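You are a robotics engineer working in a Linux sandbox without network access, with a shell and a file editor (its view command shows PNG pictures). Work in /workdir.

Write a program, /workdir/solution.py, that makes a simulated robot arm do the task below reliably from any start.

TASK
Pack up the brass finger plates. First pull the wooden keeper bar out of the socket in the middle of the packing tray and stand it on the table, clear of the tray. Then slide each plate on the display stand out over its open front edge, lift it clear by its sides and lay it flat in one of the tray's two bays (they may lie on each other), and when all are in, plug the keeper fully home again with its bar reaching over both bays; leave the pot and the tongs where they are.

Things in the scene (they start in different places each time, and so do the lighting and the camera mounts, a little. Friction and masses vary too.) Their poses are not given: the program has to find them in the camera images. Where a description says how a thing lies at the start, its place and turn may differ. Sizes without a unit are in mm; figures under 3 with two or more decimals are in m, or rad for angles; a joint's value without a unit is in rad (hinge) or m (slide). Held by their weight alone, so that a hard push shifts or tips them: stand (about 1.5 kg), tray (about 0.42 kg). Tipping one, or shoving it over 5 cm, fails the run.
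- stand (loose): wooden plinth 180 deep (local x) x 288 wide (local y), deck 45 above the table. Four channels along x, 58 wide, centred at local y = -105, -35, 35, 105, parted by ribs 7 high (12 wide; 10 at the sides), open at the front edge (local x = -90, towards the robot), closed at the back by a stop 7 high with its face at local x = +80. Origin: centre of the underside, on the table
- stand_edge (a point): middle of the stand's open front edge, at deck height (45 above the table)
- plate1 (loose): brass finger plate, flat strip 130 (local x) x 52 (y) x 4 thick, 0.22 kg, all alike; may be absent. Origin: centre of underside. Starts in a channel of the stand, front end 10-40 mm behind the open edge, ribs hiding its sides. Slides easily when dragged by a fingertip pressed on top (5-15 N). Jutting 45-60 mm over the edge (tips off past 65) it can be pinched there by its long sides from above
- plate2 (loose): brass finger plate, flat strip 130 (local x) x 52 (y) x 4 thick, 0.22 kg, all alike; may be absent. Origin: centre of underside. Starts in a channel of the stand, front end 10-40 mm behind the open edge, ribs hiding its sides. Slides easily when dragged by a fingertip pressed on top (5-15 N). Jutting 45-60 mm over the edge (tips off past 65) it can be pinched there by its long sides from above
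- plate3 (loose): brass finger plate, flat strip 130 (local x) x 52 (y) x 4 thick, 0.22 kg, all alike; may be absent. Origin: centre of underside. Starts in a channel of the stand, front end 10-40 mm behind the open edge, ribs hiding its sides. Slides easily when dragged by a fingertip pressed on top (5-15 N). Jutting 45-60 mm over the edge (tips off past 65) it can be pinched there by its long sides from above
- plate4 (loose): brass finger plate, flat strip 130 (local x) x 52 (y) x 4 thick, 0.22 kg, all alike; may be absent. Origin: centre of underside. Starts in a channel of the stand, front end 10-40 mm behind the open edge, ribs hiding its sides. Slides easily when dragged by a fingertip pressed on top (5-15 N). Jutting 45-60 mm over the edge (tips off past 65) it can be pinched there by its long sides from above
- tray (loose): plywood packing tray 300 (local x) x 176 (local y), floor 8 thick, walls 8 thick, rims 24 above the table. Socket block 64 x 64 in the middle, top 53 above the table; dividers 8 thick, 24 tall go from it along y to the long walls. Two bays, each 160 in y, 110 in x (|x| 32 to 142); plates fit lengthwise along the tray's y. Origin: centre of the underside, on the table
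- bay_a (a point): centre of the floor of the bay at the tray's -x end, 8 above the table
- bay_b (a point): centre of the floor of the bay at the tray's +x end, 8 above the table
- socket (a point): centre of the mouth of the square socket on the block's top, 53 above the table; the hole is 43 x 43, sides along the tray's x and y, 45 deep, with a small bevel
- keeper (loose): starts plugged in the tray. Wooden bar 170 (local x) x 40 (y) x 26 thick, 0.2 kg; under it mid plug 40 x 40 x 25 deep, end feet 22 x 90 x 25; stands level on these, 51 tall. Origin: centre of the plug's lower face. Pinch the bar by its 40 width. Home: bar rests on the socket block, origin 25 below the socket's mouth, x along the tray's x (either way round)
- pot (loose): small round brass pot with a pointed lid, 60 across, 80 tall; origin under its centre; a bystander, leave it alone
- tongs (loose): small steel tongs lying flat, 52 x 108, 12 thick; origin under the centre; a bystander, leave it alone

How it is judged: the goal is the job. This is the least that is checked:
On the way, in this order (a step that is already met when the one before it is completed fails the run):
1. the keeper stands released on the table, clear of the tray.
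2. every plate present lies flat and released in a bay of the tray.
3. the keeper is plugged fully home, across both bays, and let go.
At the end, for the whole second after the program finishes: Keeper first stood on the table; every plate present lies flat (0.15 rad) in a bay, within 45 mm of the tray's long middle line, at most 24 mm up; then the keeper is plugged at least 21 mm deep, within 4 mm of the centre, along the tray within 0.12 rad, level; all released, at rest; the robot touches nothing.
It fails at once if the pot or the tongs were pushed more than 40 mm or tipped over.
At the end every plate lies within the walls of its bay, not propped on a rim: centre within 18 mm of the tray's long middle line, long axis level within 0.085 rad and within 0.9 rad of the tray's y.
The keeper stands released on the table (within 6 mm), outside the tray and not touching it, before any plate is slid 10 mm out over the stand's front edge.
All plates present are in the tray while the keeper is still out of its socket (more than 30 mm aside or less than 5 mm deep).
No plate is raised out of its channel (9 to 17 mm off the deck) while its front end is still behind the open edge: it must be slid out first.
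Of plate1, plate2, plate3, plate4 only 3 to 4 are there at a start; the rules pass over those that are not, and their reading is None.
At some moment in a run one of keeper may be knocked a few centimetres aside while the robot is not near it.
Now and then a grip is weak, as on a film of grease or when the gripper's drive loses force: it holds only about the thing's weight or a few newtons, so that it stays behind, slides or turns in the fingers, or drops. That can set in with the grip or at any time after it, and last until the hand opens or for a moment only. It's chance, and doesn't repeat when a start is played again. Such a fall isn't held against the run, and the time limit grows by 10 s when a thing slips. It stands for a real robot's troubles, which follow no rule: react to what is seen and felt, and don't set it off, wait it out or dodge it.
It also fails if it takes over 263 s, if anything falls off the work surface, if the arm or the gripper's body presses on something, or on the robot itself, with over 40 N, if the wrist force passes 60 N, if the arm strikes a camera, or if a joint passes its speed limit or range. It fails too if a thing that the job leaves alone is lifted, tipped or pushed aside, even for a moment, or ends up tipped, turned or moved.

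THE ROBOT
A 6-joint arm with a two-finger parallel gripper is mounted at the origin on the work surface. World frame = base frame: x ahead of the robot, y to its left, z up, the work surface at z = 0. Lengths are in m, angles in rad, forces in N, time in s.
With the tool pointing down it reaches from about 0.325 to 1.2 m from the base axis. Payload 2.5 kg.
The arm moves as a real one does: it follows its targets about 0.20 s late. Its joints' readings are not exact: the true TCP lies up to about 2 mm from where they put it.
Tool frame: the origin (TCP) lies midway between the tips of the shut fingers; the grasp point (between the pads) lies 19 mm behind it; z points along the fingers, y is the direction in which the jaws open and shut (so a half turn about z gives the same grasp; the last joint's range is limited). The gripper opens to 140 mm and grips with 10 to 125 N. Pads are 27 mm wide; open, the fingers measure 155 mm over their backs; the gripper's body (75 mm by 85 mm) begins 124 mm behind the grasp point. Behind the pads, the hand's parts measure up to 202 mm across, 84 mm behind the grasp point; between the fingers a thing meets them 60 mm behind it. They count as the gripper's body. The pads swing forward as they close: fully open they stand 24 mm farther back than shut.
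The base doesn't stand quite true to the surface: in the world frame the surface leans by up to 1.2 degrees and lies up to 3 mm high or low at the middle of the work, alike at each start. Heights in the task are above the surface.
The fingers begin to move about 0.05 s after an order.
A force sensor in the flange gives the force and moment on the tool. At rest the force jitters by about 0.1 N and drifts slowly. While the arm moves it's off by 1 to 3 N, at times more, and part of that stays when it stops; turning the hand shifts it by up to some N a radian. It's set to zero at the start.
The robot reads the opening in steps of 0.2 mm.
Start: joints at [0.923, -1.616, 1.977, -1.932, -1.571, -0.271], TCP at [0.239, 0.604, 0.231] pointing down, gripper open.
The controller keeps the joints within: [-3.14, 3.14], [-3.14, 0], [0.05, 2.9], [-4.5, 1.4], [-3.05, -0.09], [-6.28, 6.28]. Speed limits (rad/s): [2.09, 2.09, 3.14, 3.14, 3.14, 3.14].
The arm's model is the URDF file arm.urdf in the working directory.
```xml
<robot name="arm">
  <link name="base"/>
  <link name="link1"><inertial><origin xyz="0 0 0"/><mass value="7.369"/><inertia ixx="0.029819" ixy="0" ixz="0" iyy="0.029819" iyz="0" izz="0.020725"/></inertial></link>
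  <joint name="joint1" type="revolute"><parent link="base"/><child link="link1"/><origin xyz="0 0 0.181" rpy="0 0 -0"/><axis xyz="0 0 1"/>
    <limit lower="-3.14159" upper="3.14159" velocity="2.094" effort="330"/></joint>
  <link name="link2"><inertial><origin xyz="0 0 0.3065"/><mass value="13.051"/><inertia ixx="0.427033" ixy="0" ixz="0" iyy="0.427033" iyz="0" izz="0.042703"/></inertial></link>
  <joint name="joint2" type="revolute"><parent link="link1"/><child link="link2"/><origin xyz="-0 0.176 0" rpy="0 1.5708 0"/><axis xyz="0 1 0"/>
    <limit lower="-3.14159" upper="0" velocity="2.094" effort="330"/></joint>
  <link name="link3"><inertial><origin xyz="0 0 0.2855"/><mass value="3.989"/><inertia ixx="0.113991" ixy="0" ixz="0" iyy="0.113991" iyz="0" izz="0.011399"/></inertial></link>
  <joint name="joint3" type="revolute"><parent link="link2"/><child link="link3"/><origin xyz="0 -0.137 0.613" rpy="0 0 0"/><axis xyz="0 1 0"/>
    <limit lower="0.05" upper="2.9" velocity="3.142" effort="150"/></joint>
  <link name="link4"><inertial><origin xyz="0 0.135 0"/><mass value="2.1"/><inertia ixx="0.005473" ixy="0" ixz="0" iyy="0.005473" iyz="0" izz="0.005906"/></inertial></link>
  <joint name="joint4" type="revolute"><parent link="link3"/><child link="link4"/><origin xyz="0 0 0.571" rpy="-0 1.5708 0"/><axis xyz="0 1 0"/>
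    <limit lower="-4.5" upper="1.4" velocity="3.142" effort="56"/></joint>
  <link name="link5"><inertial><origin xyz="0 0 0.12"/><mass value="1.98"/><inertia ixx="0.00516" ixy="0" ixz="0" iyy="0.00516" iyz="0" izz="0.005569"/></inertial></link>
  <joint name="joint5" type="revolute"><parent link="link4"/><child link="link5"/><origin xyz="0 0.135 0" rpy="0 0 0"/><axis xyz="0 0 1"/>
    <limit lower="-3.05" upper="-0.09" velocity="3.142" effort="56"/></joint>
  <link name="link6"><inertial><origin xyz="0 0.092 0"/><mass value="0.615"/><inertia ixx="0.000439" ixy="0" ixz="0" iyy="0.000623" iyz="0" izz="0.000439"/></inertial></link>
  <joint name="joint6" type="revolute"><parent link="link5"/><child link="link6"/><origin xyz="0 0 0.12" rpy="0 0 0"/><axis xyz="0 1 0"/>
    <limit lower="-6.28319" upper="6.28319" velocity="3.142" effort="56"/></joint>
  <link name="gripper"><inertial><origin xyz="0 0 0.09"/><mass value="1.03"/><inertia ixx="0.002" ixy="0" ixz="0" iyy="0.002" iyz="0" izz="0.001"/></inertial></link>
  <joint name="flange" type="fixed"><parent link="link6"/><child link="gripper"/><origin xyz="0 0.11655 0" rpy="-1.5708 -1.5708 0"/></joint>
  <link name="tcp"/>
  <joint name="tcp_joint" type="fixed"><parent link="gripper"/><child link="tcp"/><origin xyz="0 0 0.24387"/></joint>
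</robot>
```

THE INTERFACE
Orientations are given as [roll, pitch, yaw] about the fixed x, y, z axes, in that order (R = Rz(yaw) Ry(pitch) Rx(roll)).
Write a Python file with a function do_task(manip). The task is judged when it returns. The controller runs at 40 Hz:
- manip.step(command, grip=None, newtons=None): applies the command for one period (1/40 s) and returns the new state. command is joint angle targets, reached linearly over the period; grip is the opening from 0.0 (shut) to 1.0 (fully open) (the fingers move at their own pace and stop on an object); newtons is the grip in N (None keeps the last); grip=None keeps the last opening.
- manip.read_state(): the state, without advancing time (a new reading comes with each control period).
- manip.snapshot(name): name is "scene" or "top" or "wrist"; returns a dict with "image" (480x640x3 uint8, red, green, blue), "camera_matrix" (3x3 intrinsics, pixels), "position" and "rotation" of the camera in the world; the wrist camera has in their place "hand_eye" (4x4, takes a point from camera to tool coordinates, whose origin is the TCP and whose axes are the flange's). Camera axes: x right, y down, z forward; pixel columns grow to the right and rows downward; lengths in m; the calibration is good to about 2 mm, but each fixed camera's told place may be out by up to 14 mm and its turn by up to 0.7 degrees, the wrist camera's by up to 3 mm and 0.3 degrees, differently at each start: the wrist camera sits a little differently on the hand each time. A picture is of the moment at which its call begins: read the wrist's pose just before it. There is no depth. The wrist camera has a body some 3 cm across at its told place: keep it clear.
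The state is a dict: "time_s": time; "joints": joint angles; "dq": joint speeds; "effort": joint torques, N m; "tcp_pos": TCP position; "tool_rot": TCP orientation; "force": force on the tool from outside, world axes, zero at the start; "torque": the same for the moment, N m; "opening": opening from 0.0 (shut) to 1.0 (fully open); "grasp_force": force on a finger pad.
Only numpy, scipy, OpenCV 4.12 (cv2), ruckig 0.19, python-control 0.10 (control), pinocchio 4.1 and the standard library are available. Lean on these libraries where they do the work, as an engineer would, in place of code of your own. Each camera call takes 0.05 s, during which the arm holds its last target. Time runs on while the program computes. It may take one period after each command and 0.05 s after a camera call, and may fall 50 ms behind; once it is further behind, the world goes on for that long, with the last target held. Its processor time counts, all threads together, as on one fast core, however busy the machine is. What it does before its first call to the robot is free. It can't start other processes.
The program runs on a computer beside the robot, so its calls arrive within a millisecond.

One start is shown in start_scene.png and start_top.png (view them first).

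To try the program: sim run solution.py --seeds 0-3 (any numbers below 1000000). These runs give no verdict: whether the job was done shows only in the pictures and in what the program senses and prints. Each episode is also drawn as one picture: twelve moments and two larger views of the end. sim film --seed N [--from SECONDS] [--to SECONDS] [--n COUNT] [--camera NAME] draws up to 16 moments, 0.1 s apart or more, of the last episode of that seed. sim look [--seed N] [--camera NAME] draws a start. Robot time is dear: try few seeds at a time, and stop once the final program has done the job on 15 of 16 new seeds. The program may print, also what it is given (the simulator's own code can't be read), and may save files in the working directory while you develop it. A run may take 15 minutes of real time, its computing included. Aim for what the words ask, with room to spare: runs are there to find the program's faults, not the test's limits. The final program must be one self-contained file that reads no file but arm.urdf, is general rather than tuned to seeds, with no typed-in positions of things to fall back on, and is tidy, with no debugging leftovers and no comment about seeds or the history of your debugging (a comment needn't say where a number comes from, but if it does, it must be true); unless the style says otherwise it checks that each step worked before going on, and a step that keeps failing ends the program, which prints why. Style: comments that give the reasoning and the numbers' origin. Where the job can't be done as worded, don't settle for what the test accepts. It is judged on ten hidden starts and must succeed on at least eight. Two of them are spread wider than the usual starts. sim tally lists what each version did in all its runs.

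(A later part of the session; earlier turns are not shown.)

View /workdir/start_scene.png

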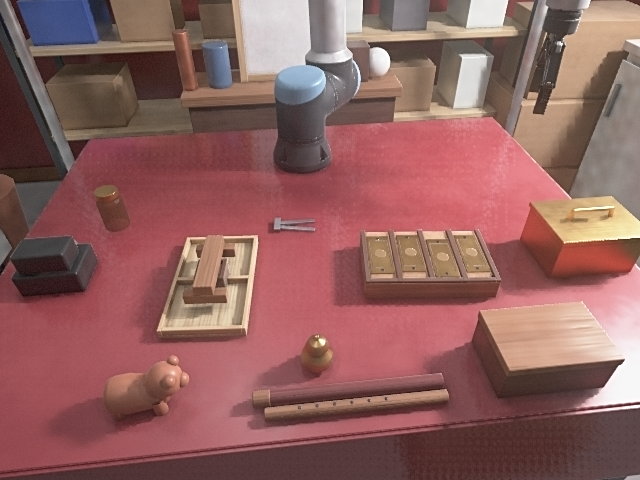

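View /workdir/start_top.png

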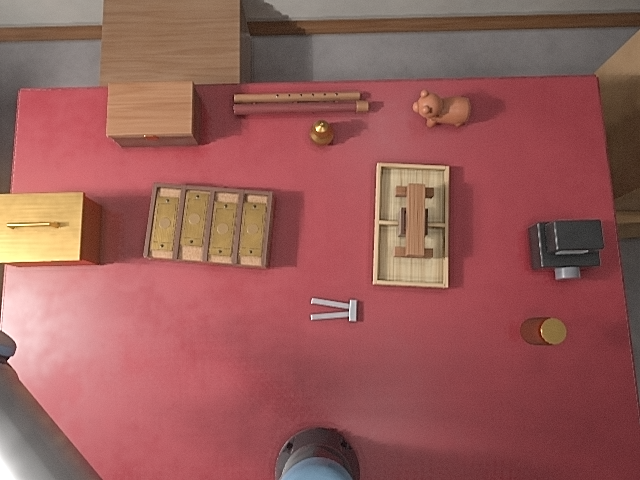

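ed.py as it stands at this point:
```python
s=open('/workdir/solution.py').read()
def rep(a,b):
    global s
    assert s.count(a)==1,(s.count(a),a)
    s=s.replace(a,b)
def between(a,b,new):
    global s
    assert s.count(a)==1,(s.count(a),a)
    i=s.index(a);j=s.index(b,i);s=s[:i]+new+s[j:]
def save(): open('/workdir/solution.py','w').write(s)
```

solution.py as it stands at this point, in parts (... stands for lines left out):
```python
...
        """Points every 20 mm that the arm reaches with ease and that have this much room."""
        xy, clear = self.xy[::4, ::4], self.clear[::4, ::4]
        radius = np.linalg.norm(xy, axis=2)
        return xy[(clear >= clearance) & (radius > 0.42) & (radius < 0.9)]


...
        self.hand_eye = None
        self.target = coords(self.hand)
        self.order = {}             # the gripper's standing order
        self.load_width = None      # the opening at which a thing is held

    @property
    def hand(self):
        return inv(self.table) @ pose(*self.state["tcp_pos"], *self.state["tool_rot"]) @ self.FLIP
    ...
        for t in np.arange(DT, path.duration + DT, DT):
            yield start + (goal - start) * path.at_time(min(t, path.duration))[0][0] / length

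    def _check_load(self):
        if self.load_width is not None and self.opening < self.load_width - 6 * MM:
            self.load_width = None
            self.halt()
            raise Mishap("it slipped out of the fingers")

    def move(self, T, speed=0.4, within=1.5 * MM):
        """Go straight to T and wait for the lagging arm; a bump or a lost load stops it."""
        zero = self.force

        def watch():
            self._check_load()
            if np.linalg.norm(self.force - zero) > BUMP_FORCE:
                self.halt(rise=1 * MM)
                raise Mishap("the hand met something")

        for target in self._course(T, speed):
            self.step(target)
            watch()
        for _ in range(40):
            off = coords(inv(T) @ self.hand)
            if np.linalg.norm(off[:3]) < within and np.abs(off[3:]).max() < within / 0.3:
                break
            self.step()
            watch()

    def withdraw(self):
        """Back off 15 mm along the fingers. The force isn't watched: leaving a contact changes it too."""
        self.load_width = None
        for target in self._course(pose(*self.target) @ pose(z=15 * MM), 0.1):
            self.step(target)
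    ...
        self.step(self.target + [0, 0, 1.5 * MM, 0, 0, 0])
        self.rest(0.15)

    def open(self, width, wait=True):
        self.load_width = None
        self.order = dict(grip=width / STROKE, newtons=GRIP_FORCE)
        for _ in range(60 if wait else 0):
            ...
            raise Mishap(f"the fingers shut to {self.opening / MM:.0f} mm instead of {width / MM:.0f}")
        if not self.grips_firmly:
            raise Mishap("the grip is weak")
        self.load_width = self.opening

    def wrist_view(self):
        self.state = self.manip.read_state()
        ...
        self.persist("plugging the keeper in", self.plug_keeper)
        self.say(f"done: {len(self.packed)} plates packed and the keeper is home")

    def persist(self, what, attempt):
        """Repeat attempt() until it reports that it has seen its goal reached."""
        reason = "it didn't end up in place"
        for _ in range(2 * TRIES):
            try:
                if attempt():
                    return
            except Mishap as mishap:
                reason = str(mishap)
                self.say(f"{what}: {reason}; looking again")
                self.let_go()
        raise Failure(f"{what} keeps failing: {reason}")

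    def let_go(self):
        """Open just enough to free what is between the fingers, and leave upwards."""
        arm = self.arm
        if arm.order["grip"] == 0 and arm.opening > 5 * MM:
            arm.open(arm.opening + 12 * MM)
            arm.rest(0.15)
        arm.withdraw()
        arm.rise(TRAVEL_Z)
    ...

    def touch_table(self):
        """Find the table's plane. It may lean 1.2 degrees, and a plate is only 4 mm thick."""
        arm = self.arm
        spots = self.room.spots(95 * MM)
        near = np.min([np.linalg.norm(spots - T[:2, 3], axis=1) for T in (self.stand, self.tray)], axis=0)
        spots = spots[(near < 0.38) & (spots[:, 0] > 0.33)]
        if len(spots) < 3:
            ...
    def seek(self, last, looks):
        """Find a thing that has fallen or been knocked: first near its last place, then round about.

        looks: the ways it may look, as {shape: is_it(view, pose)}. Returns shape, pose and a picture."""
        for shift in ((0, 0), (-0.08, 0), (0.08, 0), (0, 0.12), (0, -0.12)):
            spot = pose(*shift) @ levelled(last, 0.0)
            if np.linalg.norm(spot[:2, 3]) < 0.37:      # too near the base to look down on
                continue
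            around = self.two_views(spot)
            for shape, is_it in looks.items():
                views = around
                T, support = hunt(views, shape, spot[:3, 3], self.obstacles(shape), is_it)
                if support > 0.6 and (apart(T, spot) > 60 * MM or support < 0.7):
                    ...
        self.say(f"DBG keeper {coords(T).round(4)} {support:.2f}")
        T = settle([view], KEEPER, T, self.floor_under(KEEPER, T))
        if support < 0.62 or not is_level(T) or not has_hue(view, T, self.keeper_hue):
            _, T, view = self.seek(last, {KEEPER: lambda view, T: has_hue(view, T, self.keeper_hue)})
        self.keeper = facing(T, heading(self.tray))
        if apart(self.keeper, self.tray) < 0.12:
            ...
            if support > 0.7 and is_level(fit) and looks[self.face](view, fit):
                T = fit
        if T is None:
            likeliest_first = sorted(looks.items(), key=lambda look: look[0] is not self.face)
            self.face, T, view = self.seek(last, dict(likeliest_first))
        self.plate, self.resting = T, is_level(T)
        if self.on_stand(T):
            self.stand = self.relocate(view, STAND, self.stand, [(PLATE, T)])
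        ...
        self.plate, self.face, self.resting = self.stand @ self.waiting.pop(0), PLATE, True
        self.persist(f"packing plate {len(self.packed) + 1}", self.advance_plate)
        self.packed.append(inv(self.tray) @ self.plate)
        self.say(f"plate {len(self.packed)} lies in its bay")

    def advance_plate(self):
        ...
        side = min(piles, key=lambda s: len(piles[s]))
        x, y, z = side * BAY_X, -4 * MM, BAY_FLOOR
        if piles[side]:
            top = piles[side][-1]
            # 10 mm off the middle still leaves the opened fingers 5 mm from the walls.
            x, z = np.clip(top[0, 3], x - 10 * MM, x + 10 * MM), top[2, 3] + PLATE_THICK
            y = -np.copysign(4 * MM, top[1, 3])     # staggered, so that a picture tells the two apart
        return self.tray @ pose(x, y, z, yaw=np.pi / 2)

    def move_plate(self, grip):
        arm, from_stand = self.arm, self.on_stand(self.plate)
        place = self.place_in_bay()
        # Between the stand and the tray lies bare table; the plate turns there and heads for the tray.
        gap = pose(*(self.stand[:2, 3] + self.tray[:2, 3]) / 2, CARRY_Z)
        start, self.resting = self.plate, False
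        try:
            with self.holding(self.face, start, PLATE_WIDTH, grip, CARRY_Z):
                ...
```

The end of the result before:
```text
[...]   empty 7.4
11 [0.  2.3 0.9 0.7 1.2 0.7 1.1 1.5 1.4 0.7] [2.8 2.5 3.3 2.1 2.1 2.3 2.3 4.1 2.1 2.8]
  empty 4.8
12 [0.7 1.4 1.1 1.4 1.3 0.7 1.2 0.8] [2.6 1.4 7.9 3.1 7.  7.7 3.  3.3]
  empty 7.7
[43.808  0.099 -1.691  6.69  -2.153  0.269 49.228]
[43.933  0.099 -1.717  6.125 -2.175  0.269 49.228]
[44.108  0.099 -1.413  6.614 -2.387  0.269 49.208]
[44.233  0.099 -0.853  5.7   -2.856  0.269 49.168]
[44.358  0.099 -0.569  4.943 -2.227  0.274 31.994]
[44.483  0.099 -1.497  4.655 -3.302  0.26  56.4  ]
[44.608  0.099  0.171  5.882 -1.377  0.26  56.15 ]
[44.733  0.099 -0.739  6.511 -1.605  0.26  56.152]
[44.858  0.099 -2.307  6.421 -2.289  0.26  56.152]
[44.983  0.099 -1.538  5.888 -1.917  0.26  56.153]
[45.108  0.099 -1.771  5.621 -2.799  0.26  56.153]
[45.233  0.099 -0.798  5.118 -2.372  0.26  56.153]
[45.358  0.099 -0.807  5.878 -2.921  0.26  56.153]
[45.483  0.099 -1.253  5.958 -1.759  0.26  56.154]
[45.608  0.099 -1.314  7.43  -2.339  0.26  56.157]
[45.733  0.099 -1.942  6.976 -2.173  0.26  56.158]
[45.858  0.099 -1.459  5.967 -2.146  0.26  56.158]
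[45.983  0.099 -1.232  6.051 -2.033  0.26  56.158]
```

```bash
cd /workdir; python3 - <<'E'
from ed import *
between("    def _check_load(self","        for target in self._course(T, speed)",'''    def _check_load(self):
        """Stop and rise if the held thing has left the pads, so as not to come down on it or tow it."""
        def gone():
            return self.opening < self.load_width - 6 * MM

        if self.load_width is not None and (gone() or (self.firm and self.state["grasp_force"] < 0.5)):
            self.firm = False
            self.halt(rise=8 * MM)
            if gone():
                self.load_width = None
            raise Mishap("it slipped in the fingers")

    def move(self, T, speed=0.4, within=1.5 * MM):
        """Go straight to T and wait for the lagging arm; a bump or a lost load stops it."""
        zero, yaw = self.force, self.target[5]

        def watch():
            self._check_load()
            change = self.force - zero
            # Turning the hand shifts the reading by about 3 N a radian, but only sideways. The
            # vertical part stayed within 2.5 N in carries, so it shows a snagged load sooner.
            if (np.linalg.norm(change) > BUMP_FORCE + 3 * abs(self.target[5] - yaw)
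                    or (self.firm and change[2] > 6)):
                self.firm = False
                self.halt(rise=1 * MM)
                raise Mishap("the hand met something")

''')
rep("        self.load_width = None      # the opening at which a thing is held\n","        self.load_width = None      # the opening at which a thing is held\n        self.firm = False           # whether that hold has been sound so far\n")
rep("        self.load_width = self.opening\n","        self.load_width, self.firm = self.opening, True\n")
rep('''changes it too."""
        self.load_width = None''','''changes it too."""
        self.load_width, self.firm = None, False''')
rep('''wait=True):
        self.load_width = None''','''wait=True):
        self.load_width, self.firm = None, False''')
rep('''        arm = self.arm
        self.see_hold(shape)
''','''        arm = self.arm
        arm.firm = False
        self.see_hold(shape)
''')
between("    def persist(self","    def let_go",'''    def persist(self, what, attempt):
        """Repeat attempt() until it reports that it has seen its goal reached."""
        mishaps, reason = 0, "it doesn't end up in place"
        for _ in range(2 * TRIES):      # a try takes more than one round: each looks, then does one thing
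            try:
                if attempt():
                    return
            except Mishap as mishap:
                mishaps, reason = mishaps + 1, str(mishap)
                self.say(f"{what}: {reason}")
                self.let_go()
                if mishaps == TRIES:
                    break
        raise Failure(f"{what} keeps failing: {reason}")

''')
rep("as {shape: is_it(view, pose)}. Returns","as (shape, is_it(view, pose)). Returns")
rep("in looks.items():\n                views","in looks:\n                views")
rep("{KEEPER: lambda view, T: has_hue(view, T, self.keeper_hue)}","[(KEEPER, lambda view, T: has_hue(view, T, self.keeper_hue))]")
between("            likeliest_first","        self.plate, self.resting = T",'''            # A falling plate can push a packed one aside, which then looks new too. So a plate that
            # isn't lying properly in a bay is looked for first.
            face, other = self.face, BLANK if self.face is PLATE else PLATE
            self.face, T, view = self.seek(last, [
                (face, lambda view, fit: not self.in_bay(fit) and looks[face](view, fit)),
                (face, looks[face]), (other, looks[other])])
''')
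rep("top = piles[side][-1]","top = max(reversed(piles[side]), key=lambda T: T[2, 3])")
rep("(radius > 0.42)","(radius > 0.45)")
between("        # Between the stand and the tray lies","        start, self.resting",'''        gap = self.gap()
''')
rep("    def move_plate(self, grip):\n",'''    def gap(self):
        """A point over the bare table between the stand and the tray, moved aside if a bystander is near."""
        middle, (dx, dy) = (self.stand[:2, 3] + self.tray[:2, 3]) / 2, (self.stand - self.tray)[:2, 3]
        points = [middle + shift * np.array([dy, -dx]) for shift in (0, 0.05, -0.05, 0.1, -0.1)]
        return pose(*max(points, key=lambda p: min(self.room.from_bystanders(p), 70 * MM)), CARRY_Z)

    def move_plate(self, grip):
        """Pinch the plate in work and lay it in a bay."""
''')
save()
E
cat > data/faults.json <<'E'
{"14":[[1,1.25,0.3,47],[4,3.6,0.3,58]],
 "15":[[3,5.6,0.3,58],[5,5.3,0.3,58]]}
E
sim run dev.py --seeds 12,20,21,22 | grep -v -e "DBG reloc" -e "DBG hold.* 0.[89].$" -e "DBG plate.*stand x -0.0[07]" -e "DBG hold.*1.00$" -e "lies in its"; sed -n '/^class Job/,$p' solution.py
```

```text
seed 12: ran (206.07 s, 4.54 s of it while the program computed)
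  peaks (forces smoothed over 0.04 s; joint_speed as a share of its limit): {'wrist_N': 23.93, 'joint_speed': 0.68}
  printed:
    LOG 14
    [ 37.3 s] found the tray and the stand, with 4 plates
    [ 39.5 s] DBG keeper [ 0.4476  0.365   0.029   0.     -0.0061 -0.1947] 0.82
    FAULT [1, 1.25, 0.3, 47, 1] at 44.5 [ 0.444  0.366  0.107 -0.     0.    -0.194]
    [ 44.8 s] DBG hold [-0.001  -0.0002 -0.0258  0.0004 -0.0539 -0.0022] 0.44
    [ 45.2 s] standing the keeper on the table: it slipped in the fingers
    [ 46.4 s] DBG keeper [ 0.4339  0.3691  0.0855 -0.0003  0.0124 -0.172 ] 0.40
    [ 48.7 s] DBG sought [ 0.4418  0.3655  0.0444  0.0062 -0.4573  2.9448] 0.77 False
    [ 55.4 s] DBG hold [-0.0143 -0.     -0.0276 -0.0026  0.4304 -0.0027] 0.76
    [ 58.2 s] DBG hold [-0.014  -0.0001 -0.0269 -0.001   0.4479  0.0006] 0.79
    [ 63.1 s] DBG keeper [ 0.14    0.4294 -0.     -0.0002 -0.0003 -0.1847] 0.84
    [ 63.1 s] the keeper stands on the table
    [ 65.7 s] DBG plate [ 0.5423 -0.1118  0.0447 -0.     -0.0049  0.0081] 0.98 stand x 0.0086 tray [ 0.186  -0.448   0.0447 -0.     -0.0049  0.2027]
    [ 88.9 s] DBG plate [ 0.3603  0.3766  0.0063 -0.0001  0.0275 -1.7678] 0.94 stand x -0.1625 tray [-0.087  -0.0039  0.0063 -0.0001  0.0275 -1.5732]
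    [ 91.4 s] DBG plate [ 0.5437 -0.1838  0.046  -0.     -0.0124  0.0309] 1.00 stand x 0.0076 tray [ 0.2016 -0.5184  0.046  -0.     -0.0124  0.226 ]
    FAULT [4, 3.6, 0.3, 58, 1] at 108.1 [ 0.496  0.083  0.063 -0.001 -0.    -1.745]
    [108.4 s] DBG hold [ 0.0256 -0.0013 -0.0308 -0.0001  0.4679  0.001 ] 0.45
    [108.9 s] packing plate 2: it slipped in the fingers
    [112.0 s] DBG sought [ 0.4883  0.0724  0.0009 -0.0232 -0.0026  1.4296] 1.00 False
    [116.8 s] packing plate 2: it slipped in the fingers
    [120.2 s] DBG sought [ 0.4925  0.0717  0.0009 -0.0257 -0.0037  1.4225] 1.00 False
    [132.6 s] DBG plate [ 0.5311  0.3428  0.0072 -0.      0.0351 -1.761 ] 0.96 stand x 0.0075 tray [ 0.087  -0.0042  0.0072 -0.      0.0351 -1.5658]
    [157.9 s] DBG plate [ 0.3617  0.3845  0.0108 -0.      0.023  -1.7636] 0.85 stand x -0.1610 tray [-0.0872  0.0039  0.0108 -0.      0.023  -1.5693]
    [160.7 s] DBG plate [ 0.5453 -0.3245  0.0445 -0.     -0.0001  0.0095] 1.00 stand x 0.0062 tray [ 0.2304 -0.6561  0.0445 -0.     -0.0001  0.2045]
    [183.7 s] DBG plate [ 0.5325  0.3507  0.0112 -0.      0.0146 -1.7666] 0.97 stand x 0.0094 tray [ 0.087   0.0039  0.0112 -0.      0.0146 -1.5716]
    [189.0 s] DBG keeper [ 0.14    0.4296 -0.0003  0.      0.0004 -0.1854] 0.85
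    [189.0 s] DBG home -0.3135 0.0054 0.0000 0.009 0.000
    [202.5 s] the plug went 24.0 mm deep
    [204.6 s] DBG keeper [ 0.4469  0.3635  0.0298  0.0001 -0.0102 -0.1839] 0.80
    [204.6 s] DBG home 0.0001 -0.0000 0.0280 0.011 0.000
    [204.6 s] done: 4 plates packed and the keeper is home
seed 20: ran (213.92 s, 11.47 s of it while the program computed)
  peaks (forces smoothed over 0.04 s; joint_speed as a share of its limit): {'wrist_N': 23.49, 'joint_speed': 0.66}
  printed:
    LOG 15
    [ 37.3 s] found the tray and the stand, with 3 plates
    [ 39.7 s] DBG keeper [ 0.5605  0.2583  0.0291  0.     -0.0046 -0.221 ] 0.81
    [ 44.5 s] standing the keeper on the table: it slipped in the fingers
    [ 46.0 s] DBG keeper [ 0.5594  0.2593  0.0757 -0.     -0.0173 -0.1889] 0.20
    [ 48.2 s] DBG sought [ 0.5604  0.2585  0.0289 -0.003   0.0026  2.9115] 0.83 False
    [ 61.0 s] DBG keeper [ 0.2615  0.3688 -0.0006 -0.0001 -0.0041 -0.223 ] 0.79
    [ 61.0 s] the keeper stands on the table
    FAULT [3, 5.6, 0.3, 58, 1] at 81.7 [ 0.483  0.3    0.063 -0.001 -0.    -1.8  ]
    [ 82.0 s] DBG hold [ 0.0319  0.0017  0.0031 -0.0006  0.2162 -0.0026] 0.41
    [ 82.5 s] packing plate 1: it slipped in the fingers
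    [ 85.6 s] DBG sought None 0.00 False
    [ 85.6 s] DBG sought [ 0.4722  0.2738  0.0094  0.0024 -0.019   1.3566] 0.98 False
    [112.8 s] DBG plate [ 0.6444  0.2339  0.0096  0.     -0.0097 -1.8046] 0.93 stand x 0.1901 tray [ 0.0869 -0.0045  0.0096  0.     -0.0097 -1.5739]
    [115.3 s] DBG plate [ 0.5608 -0.2891  0.0445  0.     -0.0095  0.1873] 0.97 stand x 0.0075 tray [ 0.1243 -0.5327  0.0445  0.     -0.0095  0.4165]
    FAULT [5, 5.3, 0.3, 58, 1] at 133.6 [ 0.492  0.273  0.063 -0.001 -0.    -1.797]
    [134.0 s] DBG hold [ 0.0298  0.0006  0.0115  0.0004  0.0327 -0.0236] 0.38
    [134.5 s] packing plate 3: it slipped in the fingers
    [137.6 s] DBG sought [ 0.4758  0.2773  0.0105 -0.2899 -0.0195  1.3685] 0.87 False
    [147.6 s] DBG sought [ 0.4775  0.2784  0.0102 -0.3244 -0.0167  1.3681] 0.85 False
    [158.5 s] DBG sought [ 0.4775  0.2784  0.01   -0.3212 -0.0183  1.3679] 0.84 False
    [169.0 s] DBG sought [ 0.4776  0.2784  0.0102 -0.3244 -0.0183  1.3674] 0.84 False
    [179.2 s] DBG sought [ 0.4778  0.2785  0.0099 -0.3201 -0.0187  1.3669] 0.85 False
    [189.1 s] DBG sought None 0.00 False
    [189.1 s] DBG sought [ 0.4769  0.2786  0.0127 -0.0763 -0.0036  1.3655] 0.96 False
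    [196.7 s] DBG keeper [ 0.2615  0.3688 -0.0001 -0.     -0.0029 -0.2234] 0.87
    [196.7 s] DBG home -0.3168 0.0393 0.0000 0.007 0.000
    [210.2 s] the plug went 24.0 mm deep
    [212.3 s] DBG keeper [ 0.5606  0.2582  0.0296  0.0001 -0.0013 -0.2193] 0.80
    [212.3 s] DBG home -0.0006 -0.0000 0.0280 0.010 0.000
    [212.3 s] done: 3 plates packed and the keeper is home
seed 21: ran (153.5 s, 1.75 s of it while the program computed)
  peaks (forces smoothed over 0.04 s; joint_speed as a share of its limit): {'wrist_N': 24.06, 'joint_speed': 0.64}
  printed:
    LOG 17
    [ 36.0 s] found the tray and the stand, with 3 plates
    [ 38.3 s] DBG keeper [ 0.5613 -0.2492  0.0285  0.     -0.0014  0.2027] 0.82
    [ 50.3 s] DBG keeper [ 0.2876 -0.3522 -0.0008 -0.0002 -0.0068  0.2158] 0.80
    [ 50.3 s] the keeper stands on the table
    [ 52.7 s] DBG plate [ 0.5601  0.1536  0.0437  0.     -0.0082  0.1253] 0.98 stand x 0.0058 tray [ 0.0796  0.3942  0.0437  0.     -0.0082 -0.078 ]
    [ 75.4 s] DBG plate [ 0.4772 -0.2701  0.0075  0.     -0.0203  1.7691] 0.99 stand x -0.1313 tray [-0.0872 -0.004   0.0075  0.     -0.0203  1.5658]
    [ 77.9 s] DBG plate [ 0.54    0.292   0.0448  0.     -0.0163  0.1403] 0.98 stand x 0.0030 tray [ 0.0884  0.534   0.0448  0.     -0.0163 -0.0644]
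    [100.5 s] DBG plate [ 0.6476 -0.2348  0.0094  0.     -0.0397  1.7714] 0.97 stand x 0.0425 tray [ 0.0867 -0.0037  0.0094  0.     -0.0397  1.5668]
    [103.1 s] DBG plate [ 0.5371  0.363   0.0456  0.     -0.0232  0.1137] 0.95 stand x 0.0091 tray [ 0.0993  0.6042  0.0456  0.     -0.0232 -0.09  ]
    [126.0 s] DBG plate [ 0.4755 -0.2624  0.0119 -0.     -0.0108  1.7782] 1.00 stand x -0.1316 tray [-0.0876  0.0042  0.0119 -0.     -0.0108  1.5745]
    [131.0 s] DBG keeper [ 0.2876 -0.3522  0.      0.     -0.      0.2155] 0.00
    [136.1 s] DBG sought [ 0.2534 -0.4156 -0.0011 -0.0056 -0.0004  0.2145] 0.87 False
    [136.1 s] DBG home -0.3361 -0.1005 0.0000 0.010 0.000
    [149.8 s] the plug went 24.0 mm deep
    [152.0 s] DBG keeper [ 0.5621 -0.2487  0.0284 -0.0002 -0.0016  0.2133] 0.77
    [152.0 s] DBG home 0.0002 0.0000 0.0280 0.009 0.000
    [152.0 s] done: 3 plates packed and the keeper is home
seed 22: ran (171.21 s, 1.53 s of it while the program computed)
  peaks (forces smoothed over 0.04 s; joint_speed as a share of its limit): {'wrist_N': 24.62, 'joint_speed': 0.61}
  printed:
    LOG 16
    [ 35.6 s] found the tray and the stand, with 4 plates
    [ 37.9 s] DBG keeper [ 0.6127  0.1573  0.0284  0.      0.0013 -0.0212] 0.81
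    [ 50.1 s] DBG keeper [ 0.3602  0.3834 -0.0006  0.     -0.0002 -0.0159] 0.83
    [ 50.1 s] the keeper stands on the table
    [ 74.7 s] DBG plate [ 0.5253  0.1547  0.0067  0.      0.0136 -1.5914] 0.98 stand x -0.1510 tray [-0.0874 -0.004   0.0067  0.      0.0136 -1.574 ]
    [ 99.3 s] DBG plate [ 0.6993  0.1517  0.0072  0.0001  0.0309 -1.5839] 0.99 stand x 0.0171 tray [ 0.0866 -0.0041  0.0072  0.0001  0.0309 -1.5664]
    [101.6 s] DBG plate [ 0.5455 -0.3538  0.0444 -0.      0.0057 -0.281 ] 1.00 stand x 0.0052 tray [-0.0585 -0.5121  0.0444 -0.      0.0057 -0.2633]
    [124.2 s] DBG plate [ 0.5254  0.1627  0.0108 -0.      0.0199 -1.5843] 1.00 stand x -0.1531 tray [-0.0877  0.004   0.0108 -0.      0.0199 -1.5667]
    [148.9 s] DBG plate [ 0.6987  0.1598  0.0106  0.      0.0135 -1.5858] 0.99 stand x 0.0150 tray [ 0.0858  0.004   0.0106  0.      0.0135 -1.5685]
    [154.0 s] DBG keeper [ 0.3602  0.3834 -0.0005  0.      0.0012 -0.0143] 0.82
    [154.0 s] DBG home -0.2568 0.2218 0.0000 0.003 0.000
    [167.6 s] the plug went 24.2 mm deep
    [169.8 s] DBG keeper [ 0.6125  0.1571  0.028  -0.      0.0021 -0.0152] 0.84
    [169.8 s] DBG home -0.0003 -0.0000 0.0280 0.003 0.000
    [169.8 s] done: 4 plates packed and the keeper is home
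seed 12 drawn, picture: /workdir/pics/film_21_12.png
seed 20 drawn, picture: /workdir/pics/film_21_20.png
seed 21 drawn, picture: /workdir/pics/film_21_21.png
seed 22 drawn, picture: /workdir/pics/film_21_22.png
4 run
class Job:
    def __init__(self, manip):
        self.arm = Arm(manip)
        self.stand = self.tray = self.keeper = self.parking = None      # poses on the table
        self.room = None
        self.keeper_hue = self.brass = None     # their colours in this start's light
        self.seated = False         # whether the keeper has been felt to be fully in its socket
        self.waiting = []           # plates still in their channels, in the stand's frame
        self.packed = []            # plates lying in the bays, in the tray's frame
        self.plate = None           # the plate in work, as last known
        self.face = PLATE           # how it looks from above: PLATE or BLANK
        self.resting = False        # whether it is known to lie level there
        self.held = None            # the gripped thing's pose in the hand
        self.left = None            # where the thing last gripped left the hand

    def say(self, text):
        print(f"[{self.arm.state['time_s']:5.1f} s] {text}")

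    def run(self):
        self.survey()
        self.persist("standing the keeper on the table", self.park_keeper)
        while self.waiting:
            self.pack_plate()
        self.check_packing()
        self.persist("plugging the keeper in", self.plug_keeper)
        self.say(f"done: {len(self.packed)} plates packed and the keeper is home")

    def persist(self, what, attempt):
        """Repeat attempt() until it reports that it has seen its goal reached."""
        mishaps, reason = 0, "it doesn't end up in place"
        for _ in range(2 * TRIES):      # a try takes more than one round: each looks, then does one thing
            try:
                if attempt():
                    return
            except Mishap as mishap:
                mishaps, reason = mishaps + 1, str(mishap)
                self.say(f"{what}: {reason}")
                self.let_go()
                if mishaps == TRIES:
                    break
        raise Failure(f"{what} keeps failing: {reason}")

    def let_go(self):
        """Open just enough to free what is between the fingers, and leave upwards."""
        arm = self.arm
        if arm.order["grip"] == 0 and arm.opening > 5 * MM:
            arm.open(arm.opening + 12 * MM)
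            arm.rest(0.15)
        arm.withdraw()
        arm.rise(TRAVEL_Z)

    # ---- survey

    def survey(self):
        arm, top = self.arm, self.arm.top_view()
        rough = {}
        for shape, name in ((STAND, "stand"), (TRAY, "tray")):
            # Both look the same after a half turn; the stand's open edge is the one towards the robot.
            guess, = top.search(shape, (0.6, 0.0), 0.5, 0.0, np.radians(np.arange(-90, 90, 5)), 4 * MM)
            rough[shape], support = refine([top], shape, guess, LEVEL, reaches=(3, 2))
            if support < 0.4:
                raise Failure(f"the top camera doesn't show the {name}")
        self.stand, self.tray = rough[STAND], rough[TRAY]
        self.room = Room(top, [*rough.items(), (KEEPER, self.tray @ pose(z=HOME))])
        self.touch_table()

        sightings, places = [], dict(rough)
        for shape, viewpoint, height in ((STAND, pose(x=-30 * MM, y=-50 * MM), 0.2),
                                         (STAND, pose(x=-30 * MM, y=50 * MM), 0.2),
                                         (TRAY, pose(yaw=-np.pi / 2), 0.2), (TRAY, pose(), 0.14),
                                         (TRAY, pose(yaw=np.pi / 2), 0.17)):
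            view = arm.look_at(places[shape] @ viewpoint, height)
            places[shape] = self.relocate(view, shape, places[shape])
            sightings.append((view, shape, places[shape]))
        arm.hand_eye, places = calibrate(sightings, places)
        self.stand, self.tray = places[STAND], places[TRAY]
        self.keeper = self.tray @ pose(z=HOME)
        # The top camera may be some cm out; the two things now known show by how much.
        self.room.xy += np.mean([places[s][:2, 3] - rough[s][:2, 3] for s in places], axis=0)
        self.keeper_hue = sightings[-1][0].hue(apply(self.keeper, BAR_TOP))
        self.parking = self.parking_place()
        view = sightings[0][0]
        view.offset = arm.hand_eye
        self.waiting = self.plates_in_channels(view)
        self.say(f"found the tray and the stand, with {len(self.waiting)} plates")
        if len(self.waiting) < 3:
            raise Failure("there should be three or four plates on the stand")
        self.brass = view.colour(np.concatenate([apply(self.stand @ T, PLATE_TOP) for T in self.waiting]))

    def touch_table(self):
        """Find the table's plane. It may lean 1.2 degrees, and a plate is only 4 mm thick."""
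        arm = self.arm
        spots = self.room.spots(95 * MM)
        near = np.min([np.linalg.norm(spots - T[:2, 3], axis=1) for T in (self.stand, self.tray)], axis=0)
        spots = spots[(near < 0.38) & (spots[:, 0] > 0.33)]
        if len(spots) < 3:
            raise Failure("there is no bare table to touch")
        hull = cv2.convexHull(spots.astype(np.float32))[:, 0]
        triangle = max(combinations(hull, 3), key=lambda corners: cv2.contourArea(np.array(corners)))
        arm.open(0.0, wait=False)
        touched = []
        for x, y in sorted(triangle, key=lambda p: -p[1]):
            arm.move(pose(x, y, 0.17), within=20 * MM)
            arm.move(pose(x, y, 15 * MM))       # lean, offset and joint error can add up to 14 mm
            zero = arm.rest(0.2)
            if not arm.feel(30 * MM, zero=zero) or arm.press(5.0, zero, [arm.target] * 28) < 1.5:
                raise Failure("the fingertips didn't find the table")
            touched.append(arm.hand[:3, 3])
            arm.rise(0.17)
        touched = np.array(touched)
        dx, dy, z = np.linalg.solve(np.c_[touched[:, :2], np.ones(3)], touched[:, 2])
        if np.hypot(dx, dy) > np.radians(1.6):
            raise Failure("the table's touched points don't lie in a nearly level plane")
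        arm.set_table(pose(z=z, roll=dy, pitch=-dx))
< truncated lines 228-414 >
...s[-1]
        raise Failure("what was dropped or knocked can't be found, or lies in a way that isn't known")

    # ---- the keeper

    def find_keeper(self):
        last = facing(self.keeper, heading(self.tray))
        view = self.arm.look_at(last, 0.15)
        T, support = refine([view], KEEPER, last, UNROLLED)
        self.say(f"DBG keeper {coords(T).round(4)} {support:.2f}")
        T = settle([view], KEEPER, T, self.floor_under(KEEPER, T))
        if support < 0.62 or not is_level(T) or not has_hue(view, T, self.keeper_hue):
            _, T, view = self.seek(last, [(KEEPER, lambda view, T: has_hue(view, T, self.keeper_hue))])
        self.keeper = facing(T, heading(self.tray))
        if apart(self.keeper, self.tray) < 0.12:
            self.tray = self.relocate(view, TRAY, self.tray, [(KEEPER, self.keeper)])

    @contextmanager
    def holding_keeper(self):
        # The fingertips end 19 mm down the bar's sides, 7 mm above the socket block.
        grip = self.plan_grip(KEEPER, self.keeper, BAR_WIDTH, (32 * MM, 38 * MM))
        if grip is None:
            raise Failure("there is no room to grip the keeper where it lies")
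        try:
            with self.holding(KEEPER, self.keeper, BAR_WIDTH, grip, KEEPER_Z):
                yield
        finally:
            self.keeper = self.left

    def parking_place(self):
        """Bare table on the tray's side, off the plates' route, with a clear straight way to it."""
        tray, stand = self.tray[:2, 3], self.stand[:2, 3]
        outline = KEEPER.points[::6] @ self.tray[:3, :3].T

        def cost(spot):
            """The distance, less a bonus for room along the way (up to 60 mm) and at the spot
            (up to 160 mm: the keeper's radius of 96 mm and the knock that it may get)."""
            swept = np.concatenate([outline[:, :2] + p for p in np.linspace(tray, spot, 12)])
            return (np.linalg.norm(spot - tray) - 10 * min(self.room.from_bystanders(swept, wary=True), 60 * MM)
                    - 5 * min(self.room.clearance(spot), 160 * MM))

        spots = [p for p in self.room.spots(110 * MM)
                 if np.linalg.norm(p - stand) > max(np.linalg.norm(tray - stand) - 80 * MM, np.linalg.norm(p - tray))]
        if not spots:
            raise Failure("there is no bare table to stand the keeper on")
        return pose(*min(spots, key=cost), yaw=heading(self.tray))

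    def stand_keeper(self):
        """Take the held keeper to its place on the table."""
        self.carry(KEEPER, levelled(self.parking, KEEPER_Z))
        self.carry(KEEPER, levelled(self.parking, 25 * MM), 0.15)
        self.arm.move(levelled(self.parking, 5 * MM) @ inv(self.held), 0.05)
        if not self.arm.feel(12 * MM):
            raise Mishap("the keeper didn't meet the table")

    def park_keeper(self):
        """Look at the keeper; True if it stands in its place on the table, or else take it there."""
        self.find_keeper()
        if is_level(self.keeper) and self.keeper[2, 3] < MM and apart(self.keeper, self.parking) < 30 * MM:
            self.say("the keeper stands on the table")
            return True
        with self.holding_keeper():
            self.stand_keeper()
        return False

    def insert_keeper(self):
        """Lower the held keeper into the socket; return whether it went fully in."""
        arm = self.arm
        self.carry(KEEPER, self.tray @ pose(z=KEEPER_Z))
        # Tray and keeper in one picture: what error the camera has left is the same for both.
        arm.rest(0.2)
        view = arm.wrist_view()
        seen, _ = refine([view], KEEPER, view.mount @ self.held, LEVEL, reaches=(3, 2))
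        self.held = inv(view.mount) @ seen
        self.tray = self.relocate(view, TRAY, self.tray, [(KEEPER, seen)])
        # The plug has 1.5 mm of play each way, so tries 3 mm apart leave no gap between them.
        for x, y in np.array([(0, 0), (0, 3), (0, -3), (3, 0), (-3, 0)]) * MM:
            arm.move(self.tray @ pose(x, y, MOUTH + 4 * MM) @ inv(self.held), 0.05, within=0.3 * MM)
            # 8 N lets the bevel nudge the loose tray into line before this counts as a stop.
            stopped = arm.feel(MOUTH - HOME + 10 * MM, limit=8.0)
            depth = MOUTH - (arm.hand @ self.held)[2, 3]
            self.say(f"the plug went {depth / MM:.1f} mm deep")
            if depth > 22 * MM:
                self.seated = stopped and arm.grips_firmly
                return True
            arm.move(pose(z=depth + 5 * MM) @ pose(*arm.target), 0.05)
            self.check_hold(KEEPER)
        arm.move(pose(z=KEEPER_Z - MOUTH) @ pose(*arm.target), 0.05)
        return False

    def feel_if_seated(self):
        """Press on the bar with shut fingertips: that tells its height far better than a picture."""
        arm, top = self.arm, HOME + KEEPER.face
        arm.open(0.0)
        arm.move(levelled(self.keeper, top + 9 * MM), 0.15)
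        self.seated = arm.feel(12 * MM, limit=6.0) and arm.hand[2, 3] < top + 2 * MM
        arm.rise(TRAVEL_Z)
        return self.seated

    def plug_keeper(self):
        """Look at the keeper; True if it is home, or else plug it in."""
        self.find_keeper()
        x, y, z, _, _, yaw = coords(inv(self.tray) @ self.keeper)
        self.say(f"DBG home {x:.4f} {y:.4f} {z:.4f} {yaw:.3f} {tilt(self.keeper):.3f}")
        if is_level(self.keeper) and abs(z - HOME) < MM and np.hypot(x, y) < 3.5 * MM and abs(yaw) < 0.1:
            if self.seated or self.feel_if_seated():
                return True
        self.seated = False
        with self.holding_keeper():
            if not self.insert_keeper():
                self.stand_keeper()     # standing on its feet it is sure to be gripped level next time
        return False

    # ---- the plates

    def in_bay(self, plate):
        """Whether the plate lies flat with all its corners within a bay's walls."""
        T = inv(self.tray) @ plate
        x, y, z = np.abs(apply(T, PLATE.points)).T
        return (x.min() > 31 * MM and x.max() < 143 * MM and y.max() < 81 * MM and abs(T[1, 3]) < 16 * MM
                and T[2, 3] < 23 * MM and abs(T[2, 0]) < 0.06 and abs(T[2, 1]) < 0.11 and abs(T[1, 0]) > 0.7)

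    def on_stand(self, plate):
        x, y, z = (inv(self.stand) @ plate)[:3, 3]
        return EDGE < x < -EDGE and abs(y) < 144 * MM and z > DECK - 5 * MM

    def find_plate(self):
        """Look for the plate in work: where it was laid or dragged to, or else where it may have fallen."""
        last, T = self.plate, None
        others = [place for shape, place in self.obstacles(PLATE) if shape is PLATE]

        def is_new(view, fit):
            return not any(looks_same(view, fit, other) for other in others)

        looks = {PLATE: lambda view, fit: shows_screws(view, fit) and is_new(view, fit),
                 BLANK: lambda view, fit: is_plain_brass(view, fit, self.brass) and is_new(view, fit)}
        if self.resting:
            view = self.arm.look_at(facing(last, heading(self.stand if self.on_stand(last) else self.arm.hand)))
            guess, = view.search(self.face, last[:3, 3], 20 * MM, last[2, 3], [heading(last)], 1 * MM)
            fit, support = refine([view], self.face, guess, UNROLLED)
            self.say(f"DBG plate {coords(fit).round(4)} {support:.2f} stand x {(inv(self.stand) @ fit)[0, 3]:.4f} tray {coords(inv(self.tray) @ fit).round(4)}")
            fit = settle([view], self.face, fit, last[2, 3])
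            if support > 0.7 and is_level(fit) and looks[self.face](view, fit):
                T = fit
        if T is None:
            # A falling plate can push a packed one aside, which then looks new too. So a plate that
            # isn't lying properly in a bay is looked for first.
            face, other = self.face, BLANK if self.face is PLATE else PLATE
            self.face, T, view = self.seek(last, [
                (face, lambda view, fit: not self.in_bay(fit) and looks[face](view, fit)),
                (face, looks[face]), (other, looks[other])])
        self.plate, self.resting = T, is_level(T)
        if self.on_stand(T):
            self.stand = self.relocate(view, STAND, self.stand, [(PLATE, T)])
        elif apart(T, self.tray) < 0.16:
            self.tray = self.relocate(view, TRAY, self.tray, [(PLATE, T)])

    def pack_plate(self):
        self.plate, self.face, self.resting = self.stand @ self.waiting.pop(0), PLATE, True
        self.persist(f"packing plate {len(self.packed) + 1}", self.advance_plate)
        self.packed.append(inv(self.tray) @ self.plate)
        self.say(f"plate {len(self.packed)} lies in its bay")

    def advance_plate(self):
        """Look at the plate in work and do the next thing that it needs; True once it is packed."""
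        self.find_plate()
        if self.in_bay(self.plate):
            return True
        if self.on_stand(self.plate):
            self.plate = facing(self.plate, heading(self.stand))
            x, _, z = (inv(self.stand) @ self.plate)[:3, 3]
            short = x - (EDGE + 65 * MM - JUT)
            # One that has fallen back onto the ribs near the edge is out of its channel already.
            if short > (8 * MM if z < DECK + 5 * MM else 45 * MM):
                # Press on the rear half, which stays over the deck.
                self.drag_plate(30 * MM * np.cos(heading(self.plate) - heading(self.stand)), -short * self.stand[:2, 0])
                return False
        else:
            self.plate = facing(self.plate, heading(self.arm.hand))
        # The tips reach 3 mm below a free plate; on a surface they stop just short of it.
        grip = self.plan_grip(PLATE, self.plate, PLATE_WIDTH, (-3 * MM, 0.8 * MM))
        if grip is None:
            self.drag_plate(0.0, self.way_out())
        else:
            self.move_plate(grip)
        return False

    def way_out(self):
        """Where to drag a plate that lies too close to something for the fingers to fit."""
        here = self.plate[:2, 3]
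        x, y, _ = (inv(self.tray) @ self.plate)[:3, 3]
        if self.on_stand(self.plate):
            return -10 * MM * self.stand[:2, 0]
        if abs(x) < 150 * MM and abs(y) < 88 * MM:
            return apply(self.tray, [np.copysign(BAY_X, x), 0, 0])[:2] - here
        if not self.resting and self.room.from_bystanders(apply(self.plate, PLATE.points)) < 5 * MM:
            raise Failure("a plate lies on a bystander and can't be taken without moving that")
        shift = min(self.room.spots(70 * MM) - here, key=np.linalg.norm)
        return shift * min(1.0, 40 * MM / np.linalg.norm(shift))

    def drag_plate(self, x, shift):
        arm = self.arm
        top = apply(self.plate, [x, 0, PLATE_THICK])
        margin = 2.5 * MM + 15 * MM * np.sin(tilt(self.plate)) + (0 if self.resting else 2 * MM)
        start = pose(*top[:2], top[2] + margin, yaw=heading(self.plate))
        arm.open(0.0)
        arm.move(pose(z=20 * MM) @ start, within=3 * MM)
        arm.move(start, 0.1, within=0.5 * MM)
        arm.drag(margin + 4 * MM, shift)
        self.plate = pose(*shift) @ self.plate
        arm.withdraw()

    def place_in_bay(self):
        """The next plate's pose: on the lower of the two piles, and squarely on its top plate."""
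        piles = {side: [T for T in self.packed if T[0, 3] * side > 0] for side in (-1, 1)}
        side = min(piles, key=lambda s: len(piles[s]))
        x, y, z = side * BAY_X, -4 * MM, BAY_FLOOR
        if piles[side]:
            top = max(reversed(piles[side]), key=lambda T: T[2, 3])
            # 10 mm off the middle still leaves the opened fingers 5 mm from the walls.
            x, z = np.clip(top[0, 3], x - 10 * MM, x + 10 * MM), top[2, 3] + PLATE_THICK
            y = -np.copysign(4 * MM, top[1, 3])     # staggered, so that a picture tells the two apart
        return self.tray @ pose(x, y, z, yaw=np.pi / 2)

    def gap(self):
        """A point over the bare table between the stand and the tray, moved aside if a bystander is near."""
        middle, (dx, dy) = (self.stand[:2, 3] + self.tray[:2, 3]) / 2, (self.stand - self.tray)[:2, 3]
        points = [middle + shift * np.array([dy, -dx]) for shift in (0, 0.05, -0.05, 0.1, -0.1)]
        return pose(*max(points, key=lambda p: min(self.room.from_bystanders(p), 70 * MM)), CARRY_Z)

    def move_plate(self, grip):
        """Pinch the plate in work and lay it in a bay."""
        arm, from_stand = self.arm, self.on_stand(self.plate)
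        place = self.place_in_bay()
        gap = self.gap()
        start, self.resting = self.plate, False
        try:
            with self.holding(self.face, start, PLATE_WIDTH, grip, CARRY_Z):
                # The plate travels lengthwise with its free end trailing. If it falls across an edge
                # it then tips instead of rolling over, and if it swings down it rides over ribs and rims.
                trailing = np.arctan2(*(self.stand - self.tray)[1::-1, 3])
                place = facing(place, trailing if from_stand else heading(start))
                if from_stand:
                    # Turn it above the channels already emptied, not above the table in front of them,
                    # where the tongs may lie.
                    side = np.sign((inv(self.stand) @ self.tray)[1, 3])
                    turned = self.stand @ pose(EDGE + 40 * MM, side * CHANNELS[-1], CARRY_Z, yaw=-side * np.pi / 2)
                    arm.move(turned @ inv(self.held), 0.35, within=15 * MM)
                gap = gap @ pose(yaw=heading(place))
                if tilt(self.held) > 0.3:
                    # Too steep in the fingers to be laid flat between walls: lay it on the table first.
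                    arm.move(levelled(gap, arm.target[2]) @ pose(x=-self.held[0, 3]), 0.25)
                    self.put_down(self.face)
                    return
                if apart(start, self.tray) > apart(gap, self.tray):
                    self.carry(self.face, gap)
                self.carry(self.face, levelled(place, CARRY_Z))
                # The fingertips are the lowest part: feel for the last 3 mm beneath them.
                hand = place @ inv(self.held)
                tips = apply(hand, [[x, 0, tip_rise(PLATE_WIDTH)] for x in (-14 * MM, 14 * MM)])[:, 2].min()
                above = max(place[2, 3] - tips, 0.0) + 3 * MM
                arm.move(pose(z=above) @ hand, 0.1, within=0.7 * MM)
                arm.feel(above + 4 * MM)
                self.resting = True
        finally:
            self.plate = place if self.resting else self.left

    def check_packing(self):
        """Before the keeper goes on: the stand must be empty."""
        view = self.arm.look_at(self.stand, 0.2)
        self.stand = self.relocate(view, STAND, self.stand)
        self.waiting = self.plates_in_channels(view)
        while self.waiting:
            self.pack_plate()


def do_task(manip):
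    job = Job(manip)
    try:
        job.run()
    except (Failure, Mishap) as reason:
        job.say(f"stopped: {reason}")
```

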